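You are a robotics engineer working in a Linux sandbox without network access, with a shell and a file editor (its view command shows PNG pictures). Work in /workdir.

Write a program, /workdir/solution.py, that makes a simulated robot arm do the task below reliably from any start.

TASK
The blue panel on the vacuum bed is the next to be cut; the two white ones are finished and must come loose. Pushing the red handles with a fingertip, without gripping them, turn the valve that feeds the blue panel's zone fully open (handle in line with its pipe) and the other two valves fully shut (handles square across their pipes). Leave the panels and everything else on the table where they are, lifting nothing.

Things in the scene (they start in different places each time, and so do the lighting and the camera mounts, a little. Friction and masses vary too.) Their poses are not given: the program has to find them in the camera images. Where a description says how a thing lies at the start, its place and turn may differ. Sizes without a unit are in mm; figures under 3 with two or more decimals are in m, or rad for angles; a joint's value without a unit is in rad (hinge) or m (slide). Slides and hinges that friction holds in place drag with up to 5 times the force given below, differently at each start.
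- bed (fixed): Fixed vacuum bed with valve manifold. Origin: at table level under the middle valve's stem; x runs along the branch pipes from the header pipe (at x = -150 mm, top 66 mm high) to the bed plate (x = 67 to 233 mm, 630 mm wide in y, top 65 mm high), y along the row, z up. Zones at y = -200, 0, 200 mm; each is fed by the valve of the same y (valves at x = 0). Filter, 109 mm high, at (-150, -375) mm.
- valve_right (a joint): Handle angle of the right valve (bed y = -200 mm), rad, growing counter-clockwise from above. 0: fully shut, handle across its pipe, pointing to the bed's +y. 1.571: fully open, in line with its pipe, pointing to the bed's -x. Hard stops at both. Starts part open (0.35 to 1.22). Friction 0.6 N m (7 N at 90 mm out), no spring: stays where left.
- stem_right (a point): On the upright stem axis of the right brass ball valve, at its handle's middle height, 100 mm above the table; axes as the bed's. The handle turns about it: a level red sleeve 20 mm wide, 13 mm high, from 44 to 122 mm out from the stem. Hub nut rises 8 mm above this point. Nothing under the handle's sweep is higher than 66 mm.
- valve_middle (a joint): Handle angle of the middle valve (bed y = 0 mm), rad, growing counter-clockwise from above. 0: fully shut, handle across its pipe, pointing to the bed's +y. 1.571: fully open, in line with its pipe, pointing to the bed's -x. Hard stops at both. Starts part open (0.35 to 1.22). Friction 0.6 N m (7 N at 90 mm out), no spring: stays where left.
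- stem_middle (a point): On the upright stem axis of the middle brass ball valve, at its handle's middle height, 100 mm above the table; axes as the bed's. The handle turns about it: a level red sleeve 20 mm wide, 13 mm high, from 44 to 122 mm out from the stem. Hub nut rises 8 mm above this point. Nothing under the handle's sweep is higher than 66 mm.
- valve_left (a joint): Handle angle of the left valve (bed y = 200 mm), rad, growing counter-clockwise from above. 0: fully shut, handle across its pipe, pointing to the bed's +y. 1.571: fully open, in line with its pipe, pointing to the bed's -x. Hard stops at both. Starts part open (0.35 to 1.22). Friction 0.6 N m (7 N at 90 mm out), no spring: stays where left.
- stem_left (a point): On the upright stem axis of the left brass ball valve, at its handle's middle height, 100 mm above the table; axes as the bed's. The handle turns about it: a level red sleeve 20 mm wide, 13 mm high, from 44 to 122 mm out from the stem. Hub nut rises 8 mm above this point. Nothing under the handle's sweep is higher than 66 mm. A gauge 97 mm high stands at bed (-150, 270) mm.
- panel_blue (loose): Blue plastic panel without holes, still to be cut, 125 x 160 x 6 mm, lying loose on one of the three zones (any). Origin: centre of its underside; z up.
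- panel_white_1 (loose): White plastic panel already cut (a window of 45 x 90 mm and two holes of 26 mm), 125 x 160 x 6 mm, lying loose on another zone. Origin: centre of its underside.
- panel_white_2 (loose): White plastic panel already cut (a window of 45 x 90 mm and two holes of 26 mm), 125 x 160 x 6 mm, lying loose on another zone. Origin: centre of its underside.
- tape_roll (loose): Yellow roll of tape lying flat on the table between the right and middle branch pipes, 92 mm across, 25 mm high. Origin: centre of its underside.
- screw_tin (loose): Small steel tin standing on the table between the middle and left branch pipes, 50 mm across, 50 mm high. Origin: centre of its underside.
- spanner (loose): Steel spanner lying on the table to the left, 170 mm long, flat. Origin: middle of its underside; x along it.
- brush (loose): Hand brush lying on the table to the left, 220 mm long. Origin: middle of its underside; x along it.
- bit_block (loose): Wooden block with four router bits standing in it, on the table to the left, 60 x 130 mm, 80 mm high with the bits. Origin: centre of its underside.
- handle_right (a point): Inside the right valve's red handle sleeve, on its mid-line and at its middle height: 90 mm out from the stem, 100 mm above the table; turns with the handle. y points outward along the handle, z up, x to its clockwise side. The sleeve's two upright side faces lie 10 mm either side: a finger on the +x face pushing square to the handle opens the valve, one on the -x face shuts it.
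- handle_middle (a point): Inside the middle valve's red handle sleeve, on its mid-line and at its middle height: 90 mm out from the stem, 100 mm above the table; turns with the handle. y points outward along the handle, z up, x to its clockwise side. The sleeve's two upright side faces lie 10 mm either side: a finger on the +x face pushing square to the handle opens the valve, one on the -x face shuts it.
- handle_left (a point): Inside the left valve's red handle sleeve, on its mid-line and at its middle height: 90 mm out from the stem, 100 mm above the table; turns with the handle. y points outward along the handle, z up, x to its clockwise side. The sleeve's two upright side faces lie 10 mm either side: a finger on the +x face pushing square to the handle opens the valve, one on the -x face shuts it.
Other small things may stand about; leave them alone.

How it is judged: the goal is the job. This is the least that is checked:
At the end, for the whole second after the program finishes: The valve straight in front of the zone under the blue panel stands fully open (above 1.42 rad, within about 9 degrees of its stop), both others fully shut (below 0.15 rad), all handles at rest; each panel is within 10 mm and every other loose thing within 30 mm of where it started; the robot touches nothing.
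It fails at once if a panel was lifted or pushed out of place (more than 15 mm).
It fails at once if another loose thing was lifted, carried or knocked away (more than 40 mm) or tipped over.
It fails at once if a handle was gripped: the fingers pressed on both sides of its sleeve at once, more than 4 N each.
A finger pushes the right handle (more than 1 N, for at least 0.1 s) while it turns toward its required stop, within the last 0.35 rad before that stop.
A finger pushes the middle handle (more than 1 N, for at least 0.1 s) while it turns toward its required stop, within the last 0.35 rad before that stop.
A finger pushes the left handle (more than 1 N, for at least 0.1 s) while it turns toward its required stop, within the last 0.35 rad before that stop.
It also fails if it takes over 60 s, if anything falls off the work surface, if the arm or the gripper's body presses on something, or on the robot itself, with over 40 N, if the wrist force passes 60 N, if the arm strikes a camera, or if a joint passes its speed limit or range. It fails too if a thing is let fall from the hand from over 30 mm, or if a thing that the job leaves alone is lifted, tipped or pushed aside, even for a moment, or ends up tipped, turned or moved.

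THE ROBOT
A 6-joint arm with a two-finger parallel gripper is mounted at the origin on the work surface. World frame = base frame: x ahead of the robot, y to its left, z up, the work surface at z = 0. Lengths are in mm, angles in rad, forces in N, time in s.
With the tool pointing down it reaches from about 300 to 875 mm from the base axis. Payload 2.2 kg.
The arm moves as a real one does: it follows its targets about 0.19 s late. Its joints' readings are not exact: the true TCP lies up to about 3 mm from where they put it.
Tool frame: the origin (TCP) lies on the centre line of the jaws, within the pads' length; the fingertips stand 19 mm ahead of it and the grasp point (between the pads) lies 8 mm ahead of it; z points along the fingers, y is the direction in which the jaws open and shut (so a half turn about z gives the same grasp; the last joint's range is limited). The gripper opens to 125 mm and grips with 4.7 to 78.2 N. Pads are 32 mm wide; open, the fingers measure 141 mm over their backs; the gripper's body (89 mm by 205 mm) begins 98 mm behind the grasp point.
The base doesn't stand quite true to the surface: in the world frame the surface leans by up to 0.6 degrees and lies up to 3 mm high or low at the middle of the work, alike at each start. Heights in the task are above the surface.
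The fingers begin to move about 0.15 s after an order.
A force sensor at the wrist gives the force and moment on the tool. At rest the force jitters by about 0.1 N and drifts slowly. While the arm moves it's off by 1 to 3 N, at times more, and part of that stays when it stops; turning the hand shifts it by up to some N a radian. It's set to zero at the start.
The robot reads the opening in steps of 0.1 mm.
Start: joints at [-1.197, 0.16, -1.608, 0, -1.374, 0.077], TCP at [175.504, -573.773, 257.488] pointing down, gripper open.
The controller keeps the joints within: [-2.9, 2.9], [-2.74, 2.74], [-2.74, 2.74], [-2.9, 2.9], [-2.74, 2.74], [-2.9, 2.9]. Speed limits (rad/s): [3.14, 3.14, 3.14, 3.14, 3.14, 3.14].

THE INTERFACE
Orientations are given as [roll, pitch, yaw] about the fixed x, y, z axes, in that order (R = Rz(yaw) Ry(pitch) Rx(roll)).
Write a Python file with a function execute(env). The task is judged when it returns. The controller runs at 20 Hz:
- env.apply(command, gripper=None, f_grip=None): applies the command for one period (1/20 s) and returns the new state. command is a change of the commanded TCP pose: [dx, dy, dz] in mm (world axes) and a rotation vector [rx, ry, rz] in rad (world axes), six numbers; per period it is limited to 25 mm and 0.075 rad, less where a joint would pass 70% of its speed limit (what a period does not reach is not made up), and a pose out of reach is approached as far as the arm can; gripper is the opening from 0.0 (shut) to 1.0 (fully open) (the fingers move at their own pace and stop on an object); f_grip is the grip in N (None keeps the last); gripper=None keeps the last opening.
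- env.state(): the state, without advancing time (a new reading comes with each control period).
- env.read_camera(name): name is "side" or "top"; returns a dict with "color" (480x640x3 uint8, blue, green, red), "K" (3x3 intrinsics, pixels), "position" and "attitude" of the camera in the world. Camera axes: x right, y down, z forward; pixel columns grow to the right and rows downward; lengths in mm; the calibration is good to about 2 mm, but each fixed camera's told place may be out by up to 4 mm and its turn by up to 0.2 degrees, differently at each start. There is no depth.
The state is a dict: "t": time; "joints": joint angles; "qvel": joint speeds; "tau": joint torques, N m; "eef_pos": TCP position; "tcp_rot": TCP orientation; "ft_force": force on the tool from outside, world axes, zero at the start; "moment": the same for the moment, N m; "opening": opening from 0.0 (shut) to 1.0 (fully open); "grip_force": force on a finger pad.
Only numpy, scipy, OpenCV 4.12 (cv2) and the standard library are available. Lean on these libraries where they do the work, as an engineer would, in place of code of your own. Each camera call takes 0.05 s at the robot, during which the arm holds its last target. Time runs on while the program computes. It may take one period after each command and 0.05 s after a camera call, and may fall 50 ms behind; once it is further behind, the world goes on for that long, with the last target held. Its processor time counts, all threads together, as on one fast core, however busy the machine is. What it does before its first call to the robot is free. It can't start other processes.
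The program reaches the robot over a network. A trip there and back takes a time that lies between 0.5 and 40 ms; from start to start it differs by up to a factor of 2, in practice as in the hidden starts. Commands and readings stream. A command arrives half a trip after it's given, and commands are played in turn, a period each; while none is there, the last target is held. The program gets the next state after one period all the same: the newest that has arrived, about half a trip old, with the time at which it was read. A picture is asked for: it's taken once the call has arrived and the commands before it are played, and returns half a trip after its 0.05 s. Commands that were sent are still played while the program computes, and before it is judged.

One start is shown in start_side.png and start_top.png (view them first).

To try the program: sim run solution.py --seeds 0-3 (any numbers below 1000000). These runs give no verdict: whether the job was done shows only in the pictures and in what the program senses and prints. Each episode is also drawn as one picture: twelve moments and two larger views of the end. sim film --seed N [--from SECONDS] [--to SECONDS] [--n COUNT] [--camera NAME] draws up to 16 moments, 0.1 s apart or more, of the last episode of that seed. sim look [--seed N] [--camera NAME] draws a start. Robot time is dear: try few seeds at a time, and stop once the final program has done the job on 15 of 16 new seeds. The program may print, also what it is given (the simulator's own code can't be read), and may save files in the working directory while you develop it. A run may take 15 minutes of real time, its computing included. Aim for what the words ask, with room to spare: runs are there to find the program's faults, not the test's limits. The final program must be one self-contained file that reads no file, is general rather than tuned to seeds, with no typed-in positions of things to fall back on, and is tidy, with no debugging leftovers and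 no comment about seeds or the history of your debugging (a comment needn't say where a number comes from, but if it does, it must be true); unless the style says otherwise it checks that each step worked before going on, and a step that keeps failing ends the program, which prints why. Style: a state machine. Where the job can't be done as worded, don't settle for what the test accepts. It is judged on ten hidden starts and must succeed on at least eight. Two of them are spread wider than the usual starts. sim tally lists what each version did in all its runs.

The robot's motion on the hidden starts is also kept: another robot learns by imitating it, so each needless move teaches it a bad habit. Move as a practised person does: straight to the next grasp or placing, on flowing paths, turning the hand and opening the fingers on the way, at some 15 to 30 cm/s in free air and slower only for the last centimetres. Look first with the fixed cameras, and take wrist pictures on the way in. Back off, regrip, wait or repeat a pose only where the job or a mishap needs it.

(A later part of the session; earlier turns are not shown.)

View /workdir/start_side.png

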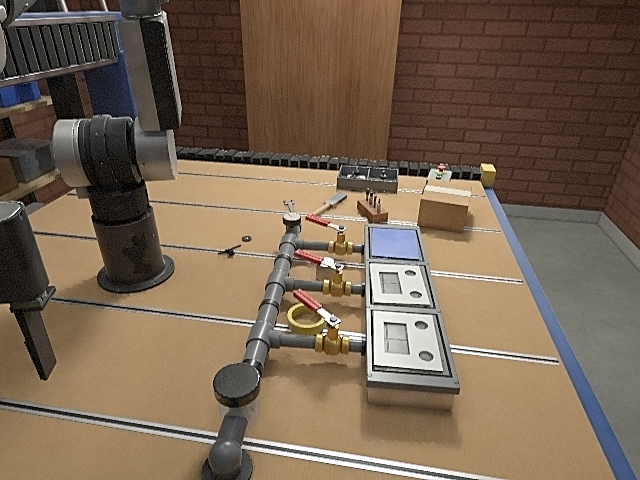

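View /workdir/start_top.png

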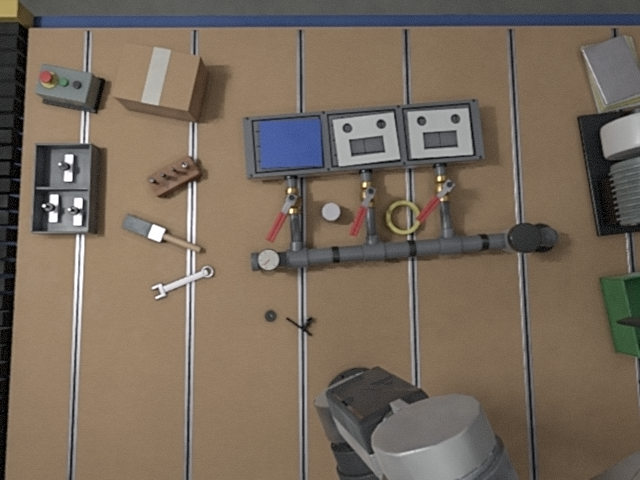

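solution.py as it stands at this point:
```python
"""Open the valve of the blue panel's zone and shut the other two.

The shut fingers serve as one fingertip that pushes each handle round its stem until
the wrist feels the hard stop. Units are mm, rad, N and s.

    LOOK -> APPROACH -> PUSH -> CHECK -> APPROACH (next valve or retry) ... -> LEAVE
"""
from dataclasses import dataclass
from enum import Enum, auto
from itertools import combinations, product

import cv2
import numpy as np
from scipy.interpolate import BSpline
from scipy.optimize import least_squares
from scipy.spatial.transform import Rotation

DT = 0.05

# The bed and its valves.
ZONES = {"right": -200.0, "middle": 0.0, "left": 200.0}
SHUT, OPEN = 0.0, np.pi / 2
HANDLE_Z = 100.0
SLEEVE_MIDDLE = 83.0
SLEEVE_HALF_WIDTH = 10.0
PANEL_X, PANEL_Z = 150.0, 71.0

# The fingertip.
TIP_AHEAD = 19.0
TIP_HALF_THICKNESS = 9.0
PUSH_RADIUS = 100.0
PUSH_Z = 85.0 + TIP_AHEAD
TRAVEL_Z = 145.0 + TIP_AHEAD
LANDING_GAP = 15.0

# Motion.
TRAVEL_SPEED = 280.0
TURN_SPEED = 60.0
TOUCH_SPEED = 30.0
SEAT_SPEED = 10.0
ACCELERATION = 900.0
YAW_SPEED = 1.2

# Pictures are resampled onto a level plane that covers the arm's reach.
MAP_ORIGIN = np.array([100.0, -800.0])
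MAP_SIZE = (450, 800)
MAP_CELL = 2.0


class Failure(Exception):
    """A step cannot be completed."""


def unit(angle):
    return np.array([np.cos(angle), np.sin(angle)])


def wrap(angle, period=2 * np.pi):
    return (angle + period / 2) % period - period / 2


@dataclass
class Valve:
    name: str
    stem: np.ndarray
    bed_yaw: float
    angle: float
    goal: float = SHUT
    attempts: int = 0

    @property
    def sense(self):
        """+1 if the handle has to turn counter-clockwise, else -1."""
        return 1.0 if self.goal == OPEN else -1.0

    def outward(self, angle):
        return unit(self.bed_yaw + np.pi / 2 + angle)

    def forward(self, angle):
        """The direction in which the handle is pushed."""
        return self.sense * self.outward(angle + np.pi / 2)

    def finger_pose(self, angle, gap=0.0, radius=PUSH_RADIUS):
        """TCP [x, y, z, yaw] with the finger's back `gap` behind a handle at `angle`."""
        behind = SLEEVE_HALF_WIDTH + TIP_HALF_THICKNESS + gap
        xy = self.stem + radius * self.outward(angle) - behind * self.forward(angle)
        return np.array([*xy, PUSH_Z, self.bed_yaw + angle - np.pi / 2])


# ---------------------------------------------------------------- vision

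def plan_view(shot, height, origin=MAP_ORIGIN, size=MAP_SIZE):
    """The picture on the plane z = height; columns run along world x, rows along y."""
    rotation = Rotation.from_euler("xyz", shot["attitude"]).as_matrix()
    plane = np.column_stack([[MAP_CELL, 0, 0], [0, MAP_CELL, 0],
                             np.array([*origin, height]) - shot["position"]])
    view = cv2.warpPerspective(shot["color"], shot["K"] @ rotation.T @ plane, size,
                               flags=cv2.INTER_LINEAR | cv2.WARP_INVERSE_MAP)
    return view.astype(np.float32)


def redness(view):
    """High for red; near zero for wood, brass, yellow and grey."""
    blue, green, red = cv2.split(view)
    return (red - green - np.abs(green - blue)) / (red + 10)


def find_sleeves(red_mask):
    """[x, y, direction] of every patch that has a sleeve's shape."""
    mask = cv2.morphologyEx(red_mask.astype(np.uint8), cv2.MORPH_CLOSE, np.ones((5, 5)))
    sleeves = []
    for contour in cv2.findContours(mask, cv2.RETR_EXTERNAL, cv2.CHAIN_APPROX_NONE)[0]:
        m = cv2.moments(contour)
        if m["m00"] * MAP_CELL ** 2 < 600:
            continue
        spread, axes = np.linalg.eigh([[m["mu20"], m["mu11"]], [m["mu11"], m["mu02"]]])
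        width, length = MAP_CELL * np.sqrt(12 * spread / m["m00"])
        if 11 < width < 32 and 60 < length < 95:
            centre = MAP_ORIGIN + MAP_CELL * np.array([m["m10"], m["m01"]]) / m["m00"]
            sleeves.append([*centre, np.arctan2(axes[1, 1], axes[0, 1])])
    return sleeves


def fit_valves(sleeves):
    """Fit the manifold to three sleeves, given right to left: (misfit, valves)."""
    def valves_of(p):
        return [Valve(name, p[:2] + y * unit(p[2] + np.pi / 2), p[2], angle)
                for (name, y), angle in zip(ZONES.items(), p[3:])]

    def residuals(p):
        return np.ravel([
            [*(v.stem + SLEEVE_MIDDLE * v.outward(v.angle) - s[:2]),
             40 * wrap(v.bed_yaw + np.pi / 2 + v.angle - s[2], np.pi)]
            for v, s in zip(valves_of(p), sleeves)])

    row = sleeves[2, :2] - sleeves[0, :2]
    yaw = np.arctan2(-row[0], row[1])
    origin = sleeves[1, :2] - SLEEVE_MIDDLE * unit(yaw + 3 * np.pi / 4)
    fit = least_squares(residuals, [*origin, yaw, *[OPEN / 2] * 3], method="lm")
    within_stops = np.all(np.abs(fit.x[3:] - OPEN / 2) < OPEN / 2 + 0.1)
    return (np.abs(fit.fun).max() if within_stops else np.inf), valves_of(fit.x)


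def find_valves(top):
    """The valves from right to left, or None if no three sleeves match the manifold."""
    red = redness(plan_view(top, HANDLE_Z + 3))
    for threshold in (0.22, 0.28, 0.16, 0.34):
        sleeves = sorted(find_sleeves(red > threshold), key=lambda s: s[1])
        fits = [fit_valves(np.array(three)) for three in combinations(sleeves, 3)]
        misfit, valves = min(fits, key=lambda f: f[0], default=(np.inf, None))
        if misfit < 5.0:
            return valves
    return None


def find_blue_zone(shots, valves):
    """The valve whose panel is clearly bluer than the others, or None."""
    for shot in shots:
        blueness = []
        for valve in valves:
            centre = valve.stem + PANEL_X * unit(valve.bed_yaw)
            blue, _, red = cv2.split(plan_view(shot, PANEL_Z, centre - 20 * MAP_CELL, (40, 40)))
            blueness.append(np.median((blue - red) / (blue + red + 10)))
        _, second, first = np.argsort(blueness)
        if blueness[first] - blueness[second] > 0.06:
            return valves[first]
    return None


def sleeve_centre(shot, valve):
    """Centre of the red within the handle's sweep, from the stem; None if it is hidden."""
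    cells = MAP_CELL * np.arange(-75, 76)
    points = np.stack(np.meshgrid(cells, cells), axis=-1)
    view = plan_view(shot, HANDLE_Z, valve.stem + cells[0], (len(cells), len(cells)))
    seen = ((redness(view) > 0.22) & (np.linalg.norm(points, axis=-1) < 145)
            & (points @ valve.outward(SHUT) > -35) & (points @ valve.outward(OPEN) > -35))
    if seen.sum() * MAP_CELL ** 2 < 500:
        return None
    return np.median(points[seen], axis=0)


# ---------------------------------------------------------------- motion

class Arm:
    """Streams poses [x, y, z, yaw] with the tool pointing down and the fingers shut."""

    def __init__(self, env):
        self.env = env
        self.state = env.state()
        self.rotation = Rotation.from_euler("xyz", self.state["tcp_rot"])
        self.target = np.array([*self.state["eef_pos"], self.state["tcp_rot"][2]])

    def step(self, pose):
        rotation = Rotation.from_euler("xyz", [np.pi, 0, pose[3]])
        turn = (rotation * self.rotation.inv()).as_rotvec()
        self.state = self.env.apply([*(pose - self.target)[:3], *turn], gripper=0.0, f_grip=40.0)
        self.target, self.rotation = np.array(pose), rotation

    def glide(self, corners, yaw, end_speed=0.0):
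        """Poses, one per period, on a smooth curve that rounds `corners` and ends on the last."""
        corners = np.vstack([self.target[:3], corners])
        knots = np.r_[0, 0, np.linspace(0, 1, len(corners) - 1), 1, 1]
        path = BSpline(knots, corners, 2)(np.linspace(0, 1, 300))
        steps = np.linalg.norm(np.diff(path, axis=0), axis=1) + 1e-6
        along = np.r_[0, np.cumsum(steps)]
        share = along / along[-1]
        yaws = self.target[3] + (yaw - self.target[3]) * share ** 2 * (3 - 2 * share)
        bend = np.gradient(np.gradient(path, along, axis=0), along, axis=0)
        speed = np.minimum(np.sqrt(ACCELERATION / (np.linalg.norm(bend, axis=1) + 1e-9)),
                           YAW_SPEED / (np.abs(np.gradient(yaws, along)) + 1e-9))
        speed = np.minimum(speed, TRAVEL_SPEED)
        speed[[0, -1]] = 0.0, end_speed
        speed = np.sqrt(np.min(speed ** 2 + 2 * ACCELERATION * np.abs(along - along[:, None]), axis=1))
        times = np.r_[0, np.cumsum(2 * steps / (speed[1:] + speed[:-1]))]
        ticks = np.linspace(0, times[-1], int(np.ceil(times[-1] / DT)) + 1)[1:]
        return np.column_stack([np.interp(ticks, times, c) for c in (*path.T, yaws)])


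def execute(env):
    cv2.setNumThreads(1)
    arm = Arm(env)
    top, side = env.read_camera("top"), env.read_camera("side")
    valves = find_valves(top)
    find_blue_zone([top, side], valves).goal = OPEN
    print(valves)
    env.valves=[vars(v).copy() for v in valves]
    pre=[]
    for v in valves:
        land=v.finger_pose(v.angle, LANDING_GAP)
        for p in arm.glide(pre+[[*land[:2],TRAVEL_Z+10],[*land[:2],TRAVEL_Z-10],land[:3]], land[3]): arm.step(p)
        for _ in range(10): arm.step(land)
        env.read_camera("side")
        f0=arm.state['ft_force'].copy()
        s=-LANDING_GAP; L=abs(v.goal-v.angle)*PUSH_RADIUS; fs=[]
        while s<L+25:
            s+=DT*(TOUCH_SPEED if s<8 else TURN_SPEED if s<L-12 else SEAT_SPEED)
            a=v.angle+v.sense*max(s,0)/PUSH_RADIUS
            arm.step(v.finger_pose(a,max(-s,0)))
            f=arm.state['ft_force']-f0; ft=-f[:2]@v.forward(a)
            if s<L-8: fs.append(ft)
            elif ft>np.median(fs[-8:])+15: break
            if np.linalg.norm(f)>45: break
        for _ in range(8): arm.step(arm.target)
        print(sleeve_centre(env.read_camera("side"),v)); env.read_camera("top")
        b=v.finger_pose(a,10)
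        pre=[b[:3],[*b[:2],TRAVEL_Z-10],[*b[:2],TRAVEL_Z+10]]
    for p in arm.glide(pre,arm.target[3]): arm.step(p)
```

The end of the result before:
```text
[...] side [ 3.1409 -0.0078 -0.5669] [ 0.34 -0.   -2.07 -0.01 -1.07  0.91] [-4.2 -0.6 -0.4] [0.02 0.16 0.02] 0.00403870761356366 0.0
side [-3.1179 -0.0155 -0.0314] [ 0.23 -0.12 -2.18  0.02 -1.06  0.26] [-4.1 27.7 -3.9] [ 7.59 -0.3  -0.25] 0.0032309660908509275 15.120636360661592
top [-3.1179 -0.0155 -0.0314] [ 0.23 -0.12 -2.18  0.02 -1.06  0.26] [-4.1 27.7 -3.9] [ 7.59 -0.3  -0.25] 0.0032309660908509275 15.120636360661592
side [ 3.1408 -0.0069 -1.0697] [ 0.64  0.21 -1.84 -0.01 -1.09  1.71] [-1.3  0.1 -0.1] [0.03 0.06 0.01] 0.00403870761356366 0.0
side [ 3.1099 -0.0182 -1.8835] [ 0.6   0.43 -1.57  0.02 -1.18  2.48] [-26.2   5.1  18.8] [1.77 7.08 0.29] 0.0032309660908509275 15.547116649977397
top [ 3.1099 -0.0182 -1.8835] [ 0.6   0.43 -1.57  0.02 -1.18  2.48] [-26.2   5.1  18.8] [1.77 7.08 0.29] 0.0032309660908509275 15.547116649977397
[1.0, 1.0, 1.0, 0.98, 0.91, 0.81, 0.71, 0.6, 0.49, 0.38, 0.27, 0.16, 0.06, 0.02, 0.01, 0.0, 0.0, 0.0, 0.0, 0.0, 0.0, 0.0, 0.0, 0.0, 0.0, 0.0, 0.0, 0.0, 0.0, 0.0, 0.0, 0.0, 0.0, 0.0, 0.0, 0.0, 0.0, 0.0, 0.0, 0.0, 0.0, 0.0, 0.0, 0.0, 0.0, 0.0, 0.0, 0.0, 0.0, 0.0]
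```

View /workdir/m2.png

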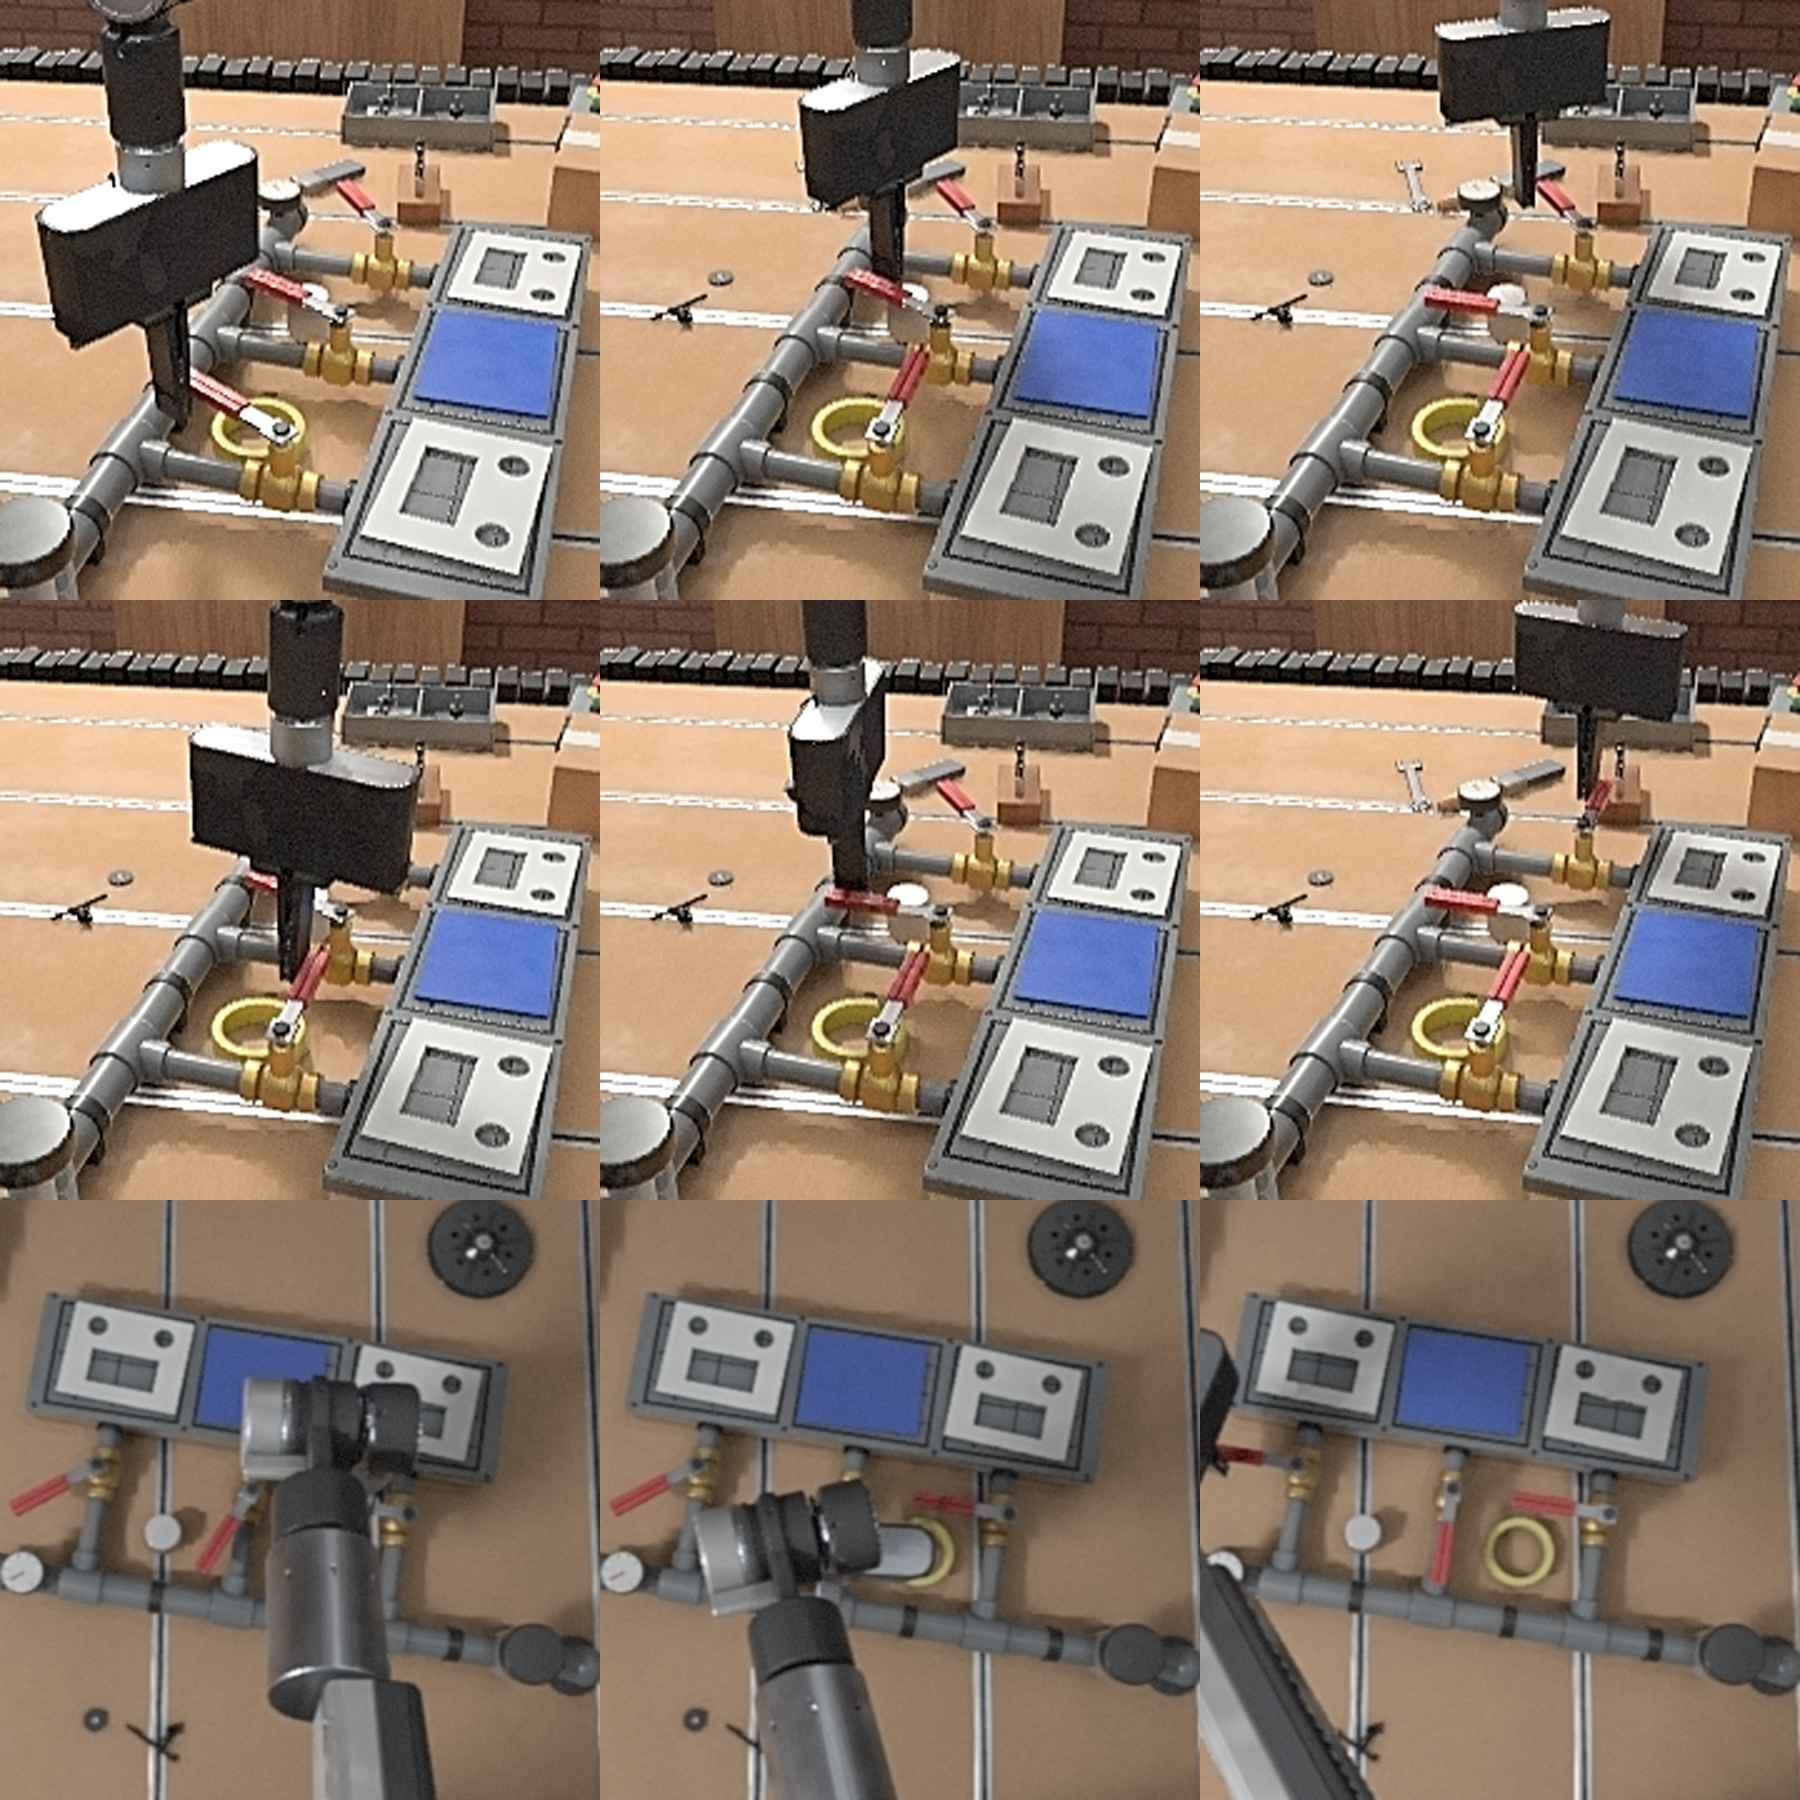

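```bash
cd /workdir; cat > solution.py <<'E'
"""Open the valve of the blue panel's zone and shut the other two.

The shut fingers serve as one fingertip that pushes each handle round its stem until the
wrist feels the hard stop. The top camera locates the valves and the side camera confirms
each result. Units are mm, rad, N and s.

    LOOK -> APPROACH -> PUSH -> CHECK -> LEAVE -> VERIFY -> DONE
               ^------------------+-----------------+   (next valve, or another attempt)
"""
from dataclasses import dataclass
from enum import Enum, auto
from itertools import combinations

import cv2
import numpy as np
from scipy.interpolate import BSpline
from scipy.optimize import least_squares
from scipy.spatial.transform import Rotation

# The robot.
DT = 0.05
LAG_PERIODS = 5
START_SAG = 4.0             # the first reading lies this far below the commanded pose
TIP_AHEAD = 19.0
TIP_HALF_THICKNESS = 9.0
GRIP_FORCE = 40.0           # holds the empty fingers together

# The bed and its valves.
ZONES = {"right": -200.0, "middle": 0.0, "left": 200.0}
SHUT, OPEN = 0.0, np.pi / 2
HANDLE_Z = 100.0
SLEEVE_MIDDLE = 83.0
SLEEVE_HALF_WIDTH = 10.0
PANEL_X, PANEL_Z = 150.0, 71.0

# Where the finger goes. Heights are those of the TCP; gaps are angles about the stem.
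PUSH_RADIUS = 98.0
PUSH_OFFSET = SLEEVE_HALF_WIDTH + TIP_HALF_THICKNESS
PUSH_Z = 85.0 + TIP_AHEAD
TRAVEL_Z = 160.0 + TIP_AHEAD
LANDING_GAP, TOUCH_GAP, RELEASE_GAP = 0.22, 0.08, 0.12

# Speeds.
TRAVEL_SPEED, TURN_SPEED, TOUCH_SPEED, SEAT_SPEED = 280.0, 110.0, 50.0, 22.0
ACCELERATION, PUSH_ACCELERATION = 900.0, 300.0
YAW_SPEED = 1.2

# Forces.
BUMP_FORCE = 15.0           # on the way to a handle, this means a collision
SEAT_FORCE = 4.0            # rise over the valve's drag that marks the stop
EASE_FORCE, FORCE_LIMIT = 34.0, 47.0
YIELD_RATE = np.array([0.4, 0.25])      # mm/s per N, along the handle and upward
YIELD_RANGE = np.array([-8.0, -4.0]), np.array([8.0, 6.0])

# Checks.
STOP_WINDOW = 0.15          # the stop must be felt this near to where it was seen
SEEN_TOLERANCE = 0.13
MAX_ATTEMPTS = 3
PUSH_TIMEOUT = 6.0

# Pictures are resampled onto a level plane that covers the arm's reach.
MAP_ORIGIN = np.array([100.0, -800.0])
MAP_SIZE = (450, 800)
MAP_CELL = 2.0
RED_LEVELS = (0.22, 0.29, 0.16)


class Failure(Exception):
    """A step cannot be completed."""


def unit(angle):
    return np.array([np.cos(angle), np.sin(angle)])


def wrap(angle, period=2 * np.pi):
    return (angle + period / 2) % period - period / 2


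@dataclass(eq=False)
class Valve:
    name: str
    stem: np.ndarray
    bed_yaw: float
    angle: float
    goal: float = SHUT
    side_bias: np.ndarray = None    # how far the side camera misplaces this handle
    stall_force: float = 0.0        # force at which the last push ended
    attempts: int = 0

    @property
    def sense(self):
        """+1 if the handle has to turn counter-clockwise, else -1."""
        return 1.0 if self.goal == OPEN else -1.0

    def to_go(self, angle):
        return self.sense * (self.goal - angle)

    def outward(self, angle):
        return unit(self.bed_yaw + np.pi / 2 + angle)

    def forward(self, angle):
        """The direction in which the handle is pushed."""
        return self.sense * self.outward(angle + np.pi / 2)

    def finger_pose(self, angle, gap=0.0, radius=PUSH_RADIUS, z=PUSH_Z):
        """TCP [x, y, z, yaw] with a finger's back facing a handle at `angle`, `gap` behind it."""
        angle = angle - self.sense * gap
        xy = self.stem + radius * self.outward(angle) - PUSH_OFFSET * self.forward(angle)
        return np.array([*xy, z, self.bed_yaw - np.pi / 2 + np.clip(angle, SHUT - 0.05, OPEN + 0.05)])

    def angle_at(self, tcp):
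        """The angle of a handle that just touches the finger."""
        x, y = tcp[:2] - self.stem
        return wrap(np.arctan2(-x, y) - self.bed_yaw + self.sense * np.arctan2(PUSH_OFFSET, PUSH_RADIUS))


# ---------------------------------------------------------------- vision

def plan_view(shot, height, origin=MAP_ORIGIN, size=MAP_SIZE):
    """The picture on the plane z = height; columns run along world x, rows along y."""
    rotation = Rotation.from_euler("xyz", shot["attitude"]).as_matrix()
    plane = np.column_stack([[MAP_CELL, 0, 0], [0, MAP_CELL, 0],
                             np.array([*origin, height]) - shot["position"]])
    view = cv2.warpPerspective(shot["color"], shot["K"] @ rotation.T @ plane, size,
                               flags=cv2.INTER_LINEAR | cv2.WARP_INVERSE_MAP)
    return view.astype(np.float32)


def redness(view):
    """High for red; near zero or negative for wood, brass, yellow and grey."""
    blue, green, red = cv2.split(view)
    return (red - green - np.abs(green - blue)) / (red + 10)


def patches(mask, origin):
    """(centre, direction, width, length) of each sizeable patch, with highlights filled in."""
    mask = cv2.morphologyEx(mask.astype(np.uint8), cv2.MORPH_CLOSE, np.ones((5, 5)))
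    for contour in cv2.findContours(mask, cv2.RETR_EXTERNAL, cv2.CHAIN_APPROX_NONE)[0]:
        m = cv2.moments(contour)
        if m["m00"] * MAP_CELL ** 2 > 600:
            spread, axes = np.linalg.eigh([[m["mu20"], m["mu11"]], [m["mu11"], m["mu02"]]])
            width, length = MAP_CELL * np.sqrt(12 * spread / m["m00"])
            centre = origin + MAP_CELL * np.array([m["m10"], m["m01"]]) / m["m00"]
            yield centre, np.arctan2(axes[1, 1], axes[0, 1]), width, length


def fit_valves(sleeves):
    """Fit the manifold to three sleeves [x, y, direction], right to left: (misfit, valves)."""
    def valves_of(p):
        return [Valve(name, p[:2] + y * unit(p[2] + np.pi / 2), p[2], angle)
                for (name, y), angle in zip(ZONES.items(), p[3:])]

    def residuals(p):
        return np.ravel([
            [*(v.stem + SLEEVE_MIDDLE * v.outward(v.angle) - s[:2]),
             40 * wrap(v.bed_yaw + np.pi / 2 + v.angle - s[2], np.pi)]
            for v, s in zip(valves_of(p), sleeves)])

    row = sleeves[2, :2] - sleeves[0, :2]
    yaw = np.arctan2(-row[0], row[1])
    origin = sleeves[1, :2] - SLEEVE_MIDDLE * unit(yaw + 3 * np.pi / 4)
    fit = least_squares(residuals, [*origin, yaw, *[OPEN / 2] * 3], method="lm")
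    within_stops = np.all(np.abs(fit.x[3:] - OPEN / 2) < OPEN / 2 + 0.1)
    return (np.abs(fit.fun).max() if within_stops else np.inf), valves_of(fit.x)


def find_valves(top):
    """The valves from right to left, or None if no three red sleeves match the manifold."""
    red = redness(plan_view(top, HANDLE_Z + 3))
    fits = []
    for level in RED_LEVELS:
        sleeves = [[*centre, direction]
                   for centre, direction, width, length in patches(red > level, MAP_ORIGIN)
                   if 11 < width < 32 and 60 < length < 95]
        sleeves.sort(key=lambda sleeve: sleeve[1])
        fits += [fit_valves(np.array(three)) for three in combinations(sleeves, 3)]
    misfit, valves = min(fits, key=lambda fit: fit[0], default=(np.inf, None))
    return valves if misfit < 7.0 else None


def find_blue_zone(shots, valves):
    """The valve whose panel is clearly bluer than the others, or None."""
    for shot in shots:
        blueness = []
        for valve in valves:
            centre = valve.stem + PANEL_X * unit(valve.bed_yaw)
            blue, _, red = cv2.split(plan_view(shot, PANEL_Z, centre - 20 * MAP_CELL, (40, 40)))
            blueness.append(np.median((blue - red) / (blue + red + 10)))
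        _, second, first = np.argsort(blueness)
        if blueness[first] - blueness[second] > 0.06:
            return valves[first]
    return None


def sleeve_centre(side, valve):
    """Centre of the valve's sleeve, measured from its stem; None if it is not in plain view."""
    cells = MAP_CELL * np.arange(-75, 76)
    points = np.stack(np.meshgrid(cells, cells), axis=-1)
    sweep = ((np.linalg.norm(points, axis=-1) < cells[-1])
             & (points @ valve.outward(SHUT) > -40) & (points @ valve.outward(OPEN) > -40))
    red = redness(plan_view(side, HANDLE_Z, valve.stem + cells[0], sweep.shape))
    centres = [centre for centre, _, _, length in patches(sweep & (red > RED_LEVELS[0]), cells[0])
               if 55 < length < 120]
    return centres[0] if len(centres) == 1 else None


def seen_angle(side, valve):
    """The handle's angle in a side picture, or None."""
    centre = sleeve_centre(side, valve)
    if centre is None or valve.side_bias is None:
        return None
    x, y = centre - valve.side_bias
    return wrap(np.arctan2(-x, y) - valve.bed_yaw)


# ---------------------------------------------------------------- motion

class Arm:
    """Streams poses [x, y, z, yaw] with the tool pointing down and the fingers shut."""

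    def __init__(self, env):
        self.env = env
        self.state = env.state()
        x, y, z = self.state["eef_pos"]
        self.target = np.array([x, y, z + START_SAG, self.state["tcp_rot"][2]])

    @property
    def position(self):
        return np.asarray(self.state["eef_pos"])

    @property
    def force(self):
        return np.asarray(self.state["ft_force"])

    def step(self, pose):
        dx, dy, dz, turn = pose - self.target
        self.state = self.env.apply([dx, dy, dz, 0.0, 0.0, turn], gripper=0.0, f_grip=GRIP_FORCE)
        self.target = pose

    def glide(self, corners, end_speed=0.0):
        """Poses, one per period, on a smooth curve that rounds `corners` and ends on the last."""
        corners = np.vstack([self.target, *corners])
        knots = np.r_[0, 0, np.linspace(0, 1, len(corners) - 1), 1, 1]
        path = BSpline(knots, corners[:, :3], 2)(np.linspace(0, 1, 300))
        steps = np.linalg.norm(np.diff(path, axis=0), axis=1) + 1e-6
        along = np.r_[0, np.cumsum(steps)]

        # The hand turns in step with the distance it covers above the pushing height.
        aloft = np.r_[0, np.cumsum(steps * np.clip(path[1:, 2] - PUSH_Z - 5, 1e-3, 25))]
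        yaws = corners[0, 3] + (corners[-1, 3] - corners[0, 3]) * aloft / aloft[-1]

        bend = np.gradient(np.gradient(path, along, axis=0), along, axis=0)
        limit = np.minimum(np.sqrt(ACCELERATION / (np.linalg.norm(bend, axis=1) + 1e-9)),
                           YAW_SPEED / (np.abs(np.gradient(yaws, along)) + 1e-9))
        limit = np.minimum(limit, TRAVEL_SPEED)
        limit[[0, -1]] = 0.0, end_speed
        speed = np.sqrt(np.min(limit ** 2 + 2 * ACCELERATION * np.abs(along - along[:, None]), axis=1))
        times = np.r_[0, np.cumsum(2 * steps / (speed[1:] + speed[:-1]))]
        ticks = np.linspace(0, times[-1], int(np.ceil(times[-1] / DT)) + 1)[1:]
        return np.column_stack([np.interp(ticks, times, values) for values in (*path.T, yaws)])


def push_to_stop(arm, valve):
    """Push the handle round its stem. Returns None once it is on its stop, else the trouble.

    The arm bends under the valve's drag, so progress is judged by where the finger is, not
    by where it is sent. The finger gives way along the handle and upward, which keeps
    rubbing forces from building up.
    """
    tare = arm.force.copy()
    sent = valve.angle_at(arm.target)
    speed, give, drag = TOUCH_SPEED, np.zeros(2), 0.0
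    distances, loads = [], []
    for _ in range(round(PUSH_TIMEOUT / DT)):
        angle = valve.angle_at(arm.position)
        force = arm.force - tare
        distances.append(PUSH_RADIUS * valve.to_go(angle))
        loads.append(-force[:2] @ valve.forward(angle))

        stalled = len(distances) > 2 and distances[-3] - distances[-1] < 0.3 * SEAT_SPEED * 2 * DT
        if not stalled:
            drag = max(np.median(loads[-5:]), valve.stall_force)
        elif abs(valve.to_go(angle)) < STOP_WINDOW and loads[-1] > drag + SEAT_FORCE:
            valve.stall_force = loads[-1]
            return None
        wrist = np.linalg.norm(arm.force)
        if wrist > FORCE_LIMIT:
            return f"it jams {valve.to_go(angle):.2f} rad before its stop"
        if valve.to_go(angle) < -STOP_WINDOW:
            return "the finger met no stop"

        # Slow while meeting the handle, near the stop and under a heavy load.
        turning = valve.to_go(angle) < valve.to_go(valve.angle)
        wanted = min(TURN_SPEED if turning else TOUCH_SPEED,
                     np.interp(distances[-1], [10, 36], [SEAT_SPEED, TURN_SPEED]),
                     np.interp(wrist, [EASE_FORCE, FORCE_LIMIT - 5], [TURN_SPEED, SEAT_SPEED]))
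        speed = min(wanted, speed + PUSH_ACCELERATION * DT)
        sent += valve.sense * speed * DT / PUSH_RADIUS
        rubbing = np.array([force[:2] @ valve.outward(angle), force[2]])
        give = np.clip(give + YIELD_RATE * rubbing * DT, *YIELD_RANGE)
        arm.step(valve.finger_pose(sent, radius=PUSH_RADIUS + give[0], z=PUSH_Z + give[1]))
    return "the push took too long"


# ---------------------------------------------------------------- state machine

class State(Enum):
    LOOK = auto()
    APPROACH = auto()
    PUSH = auto()
    CHECK = auto()
    LEAVE = auto()
    VERIFY = auto()
    DONE = auto()


class Job:
    """Each state's method does its step, checks it and returns the next state."""

    def __init__(self, env):
        self.env = env
        self.arm = Arm(env)
        self.looks = 0
        self.valves = []
        self.pending = []       # valves still to set; the first is the one being worked on
        self.way_out = []       # corners that lead the finger clear of what it touches

    def run(self):
        steps = {State.LOOK: self.look, State.APPROACH: self.approach, State.PUSH: self.push,
                 State.CHECK: self.check, State.LEAVE: self.leave, State.VERIFY: self.verify}
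        state = State.LOOK
        try:
            while state is not State.DONE:
                state = steps[state]()
        except Failure as failure:
            print(f"Stopped in {state.name}: {failure}")
            self.leave()

    def look(self):
        top, side = self.env.read_camera("top"), self.env.read_camera("side")
        valves = find_valves(top)
        blue = find_blue_zone([top, side], valves) if valves else None
        if blue is None:
            self.looks += 1
            if self.looks == MAX_ATTEMPTS:
                raise Failure("cannot find the " + ("blue panel" if valves else "three handles"))
            return State.LOOK
        blue.goal = OPEN
        for valve in valves:
            centre = sleeve_centre(side, valve)
            if centre is not None:
                valve.side_bias = centre - SLEEVE_MIDDLE * valve.outward(valve.angle)
        self.valves, self.pending = valves, list(valves)
        print(f"The blue panel lies on the {blue.name} zone.")
        return State.APPROACH

    def approach(self):
        """One arch from where the finger is to just behind the handle."""
        valve = self.pending[0]
        poses = self.arm.glide([*self.way_out,
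                                valve.finger_pose(valve.angle, LANDING_GAP, z=TRAVEL_Z),
                                valve.finger_pose(valve.angle, LANDING_GAP),
                                valve.finger_pose(valve.angle, TOUCH_GAP)], TOUCH_SPEED)
        free = False
        for pose in poses:
            self.arm.step(pose)
            force = np.linalg.norm(self.arm.force)
            if free and force > BUMP_FORCE:
                self.way_out = [np.array([*self.arm.position[:2], max(TRAVEL_Z, pose[2]), pose[3]])]
                return self.retry("the finger bumped into something on the way")
            free = free or force < BUMP_FORCE / 2
        return State.PUSH

    def push(self):
        valve = self.pending[0]
        trouble = push_to_stop(self.arm, valve)
        angle = valve.angle_at(self.arm.position)
        if valve.to_go(angle) > -STOP_WINDOW:
            valve.angle = angle
        height = self.arm.target[2]
        self.way_out = [valve.finger_pose(angle, z=height),
                        valve.finger_pose(angle, RELEASE_GAP, z=height),
                        valve.finger_pose(angle, RELEASE_GAP, z=TRAVEL_Z)]
        return self.retry(trouble) if trouble else State.CHECK

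    def check(self):
        valve = self.pending[0]
        angle = seen_angle(self.env.read_camera("side"), valve)
        if angle is not None and valve.to_go(angle) > SEEN_TOLERANCE:
            return self.retry(f"it is seen {valve.to_go(angle):.2f} rad before its stop")
        self.pending.pop(0)
        return State.APPROACH if self.pending else State.LEAVE

    def leave(self):
        """Lift the finger clear and let the arm catch up."""
        if self.way_out:
            poses = self.arm.glide(self.way_out)
            for pose in [*poses, *[poses[-1]] * LAG_PERIODS]:
                self.arm.step(pose)
            self.way_out = []
        return State.VERIFY

    def verify(self):
        side = self.env.read_camera("side")
        for valve in self.valves:
            angle = seen_angle(side, valve)
            if angle is not None and valve.to_go(angle) > SEEN_TOLERANCE:
                self.pending = [valve]
                return self.retry("it has left its stop")
            print(f"The {valve.name} valve is {'open' if valve.goal == OPEN else 'shut'}: "
                  f"stop felt at {valve.angle:.2f} rad, "
                  + ("handle not in plain view." if angle is None else f"handle seen at {angle:.2f} rad."))
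        return State.DONE

    def retry(self, trouble):
        """Get clear, find the handle again and start this valve over."""
        valve = self.pending[0]
        valve.attempts += 1
        if valve.attempts == MAX_ATTEMPTS:
            raise Failure(f"cannot set the {valve.name} valve: {trouble}")
        print(f"Trying the {valve.name} valve again: {trouble}.")
        self.leave()
        angle = seen_angle(self.env.read_camera("side"), valve)
        if angle is not None:
            valve.angle = np.clip(angle, SHUT, OPEN)
        return State.APPROACH


def execute(env):
    cv2.setNumThreads(1)
    Job(env).run()
E
sed -i 's/    try: _execute(w)/    global find_blue_zone\n    fb=find_blue_zone\n    def find_blue_zone(sh,vs):\n        b=fb(sh,vs); w.valves=[dict(vars(v),goal=OPEN if v is b else 0) for v in vs]; return b\n    try: _execute(w)/' wrap.txt
cat solution.py wrap.txt > dbg.py; sim run dbg.py --seeds 1-3
cat > pl.py <<'E'
import pickle,sys,numpy as np,cv2
rows=[]
for fn in sys.argv[1:]:
    d=pickle.load(open(fn,'rb'));L=d['log'];im=np.full((400,1800,3),255,np.uint8)
    t=np.array([s['t'] for u,s in L]);F=np.array([s['ft_force'] for u,s in L]);P=np.array([s['eef_pos'] for u,s in L]);y=np.array([s['tcp_rot'][2] for u,s in L])
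    v=np.r_[0,np.linalg.norm(np.diff(P,axis=0),axis=1)/np.maximum(np.diff(t),1e-3)]
    for k in range(-10,61,10): cv2.line(im,(0,320-5*k),(1800,320-5*k),(220,)*3);cv2.putText(im,str(k),(0,320-5*k),0,.4,(0,0,0))
    for k in range(15): cv2.putText(im,str(k),(120*k,395),0,.4,(0,0,0))
    for a,c in((abs(-F[:,0]*np.sin(y)+F[:,1]*np.cos(y)),(0,0,255)),(F[:,0]*np.cos(y)+F[:,1]*np.sin(y),(0,160,0)),(F[:,2],(255,0,0)),(v/10,(0,0,0)),((P[:,2]-104)/4,(0,180,255))):
        cv2.polylines(im,[np.c_[t*120,320-5*a].astype(np.int32)],False,c,1,cv2.LINE_AA)
    rows.append(im);print(fn,'max dt',np.diff(t).max().round(2),'j6',max(abs(s['joints'][5]) for u,s in L).round(2),'cmd',np.abs([u for u,s in L]).max(0).round(3),'zmin',P[:,2].min().round(1))
cv2.imwrite('m2.png',np.vstack(rows))
E
python3 pl.py $(ls -tr data/run_* | tail -3)
```

View /workdir/m2.png

```text
seed 1: ran (13.93 s)
  peaks (forces smoothed over 0.04 s; joint_speed as a share of its limit): {'wrist_N': 29.91, 'joint_speed': 0.54}
  printed:
    The blue panel lies on the right zone.
    The right valve is open: stop felt at 1.62 rad, handle seen at 1.60 rad.
    The middle valve is shut: stop felt at -0.02 rad, handle seen at -0.04 rad.
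    The left valve is shut: stop felt at -0.04 rad, handle seen at -0.03 rad.
    data/run_3282_1174.pkl
seed 2: ran (13.12 s)
  peaks (forces smoothed over 0.04 s; joint_speed as a share of its limit): {'wrist_N': 36.59, 'joint_speed': 0.43}
  printed:
    The blue panel lies on the middle zone.
    The right valve is shut: stop felt at 0.03 rad, handle seen at -0.05 rad.
    The middle valve is open: stop felt at 1.59 rad, handle seen at 1.58 rad.
    The left valve is shut: stop felt at 0.00 rad, handle seen at -0.08 rad.
    data/run_3243_897.pkl
seed 3: ran (13.86 s)
  peaks (forces smoothed over 0.04 s; joint_speed as a share of its limit): {'wrist_N': 35.91, 'joint_speed': 0.41}
  printed:
    The blue panel lies on the left zone.
    The right valve is shut: stop felt at -0.00 rad, handle seen at -0.02 rad.
    The middle valve is shut: stop felt at -0.01 rad, handle seen at -0.05 rad.
    The left valve is open: stop felt at 1.56 rad, handle seen at 1.60 rad.
    data/run_3537_860.pkl
seed 1 drawn, picture: /workdir/pics/film_8_1.png
seed 2 drawn, picture: /workdir/pics/film_8_2.png
seed 3 drawn, picture: /workdir/pics/film_8_3.png
3 run
data/run_3243_897.pkl max dt 0.15 j6 2.26 cmd [ 7.209 13.834 12.111  0.     0.     0.057] zmin 103.3
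data/run_3282_1174.pkl max dt 0.13 j6 2.3 cmd [ 7.49  13.816 11.413  0.     0.     0.059] zmin 103.6
data/run_3537_860.pkl max dt 0.14 j6 1.74 cmd [ 8.03  13.908 11.858  0.     0.     0.059] zmin 103.0
```

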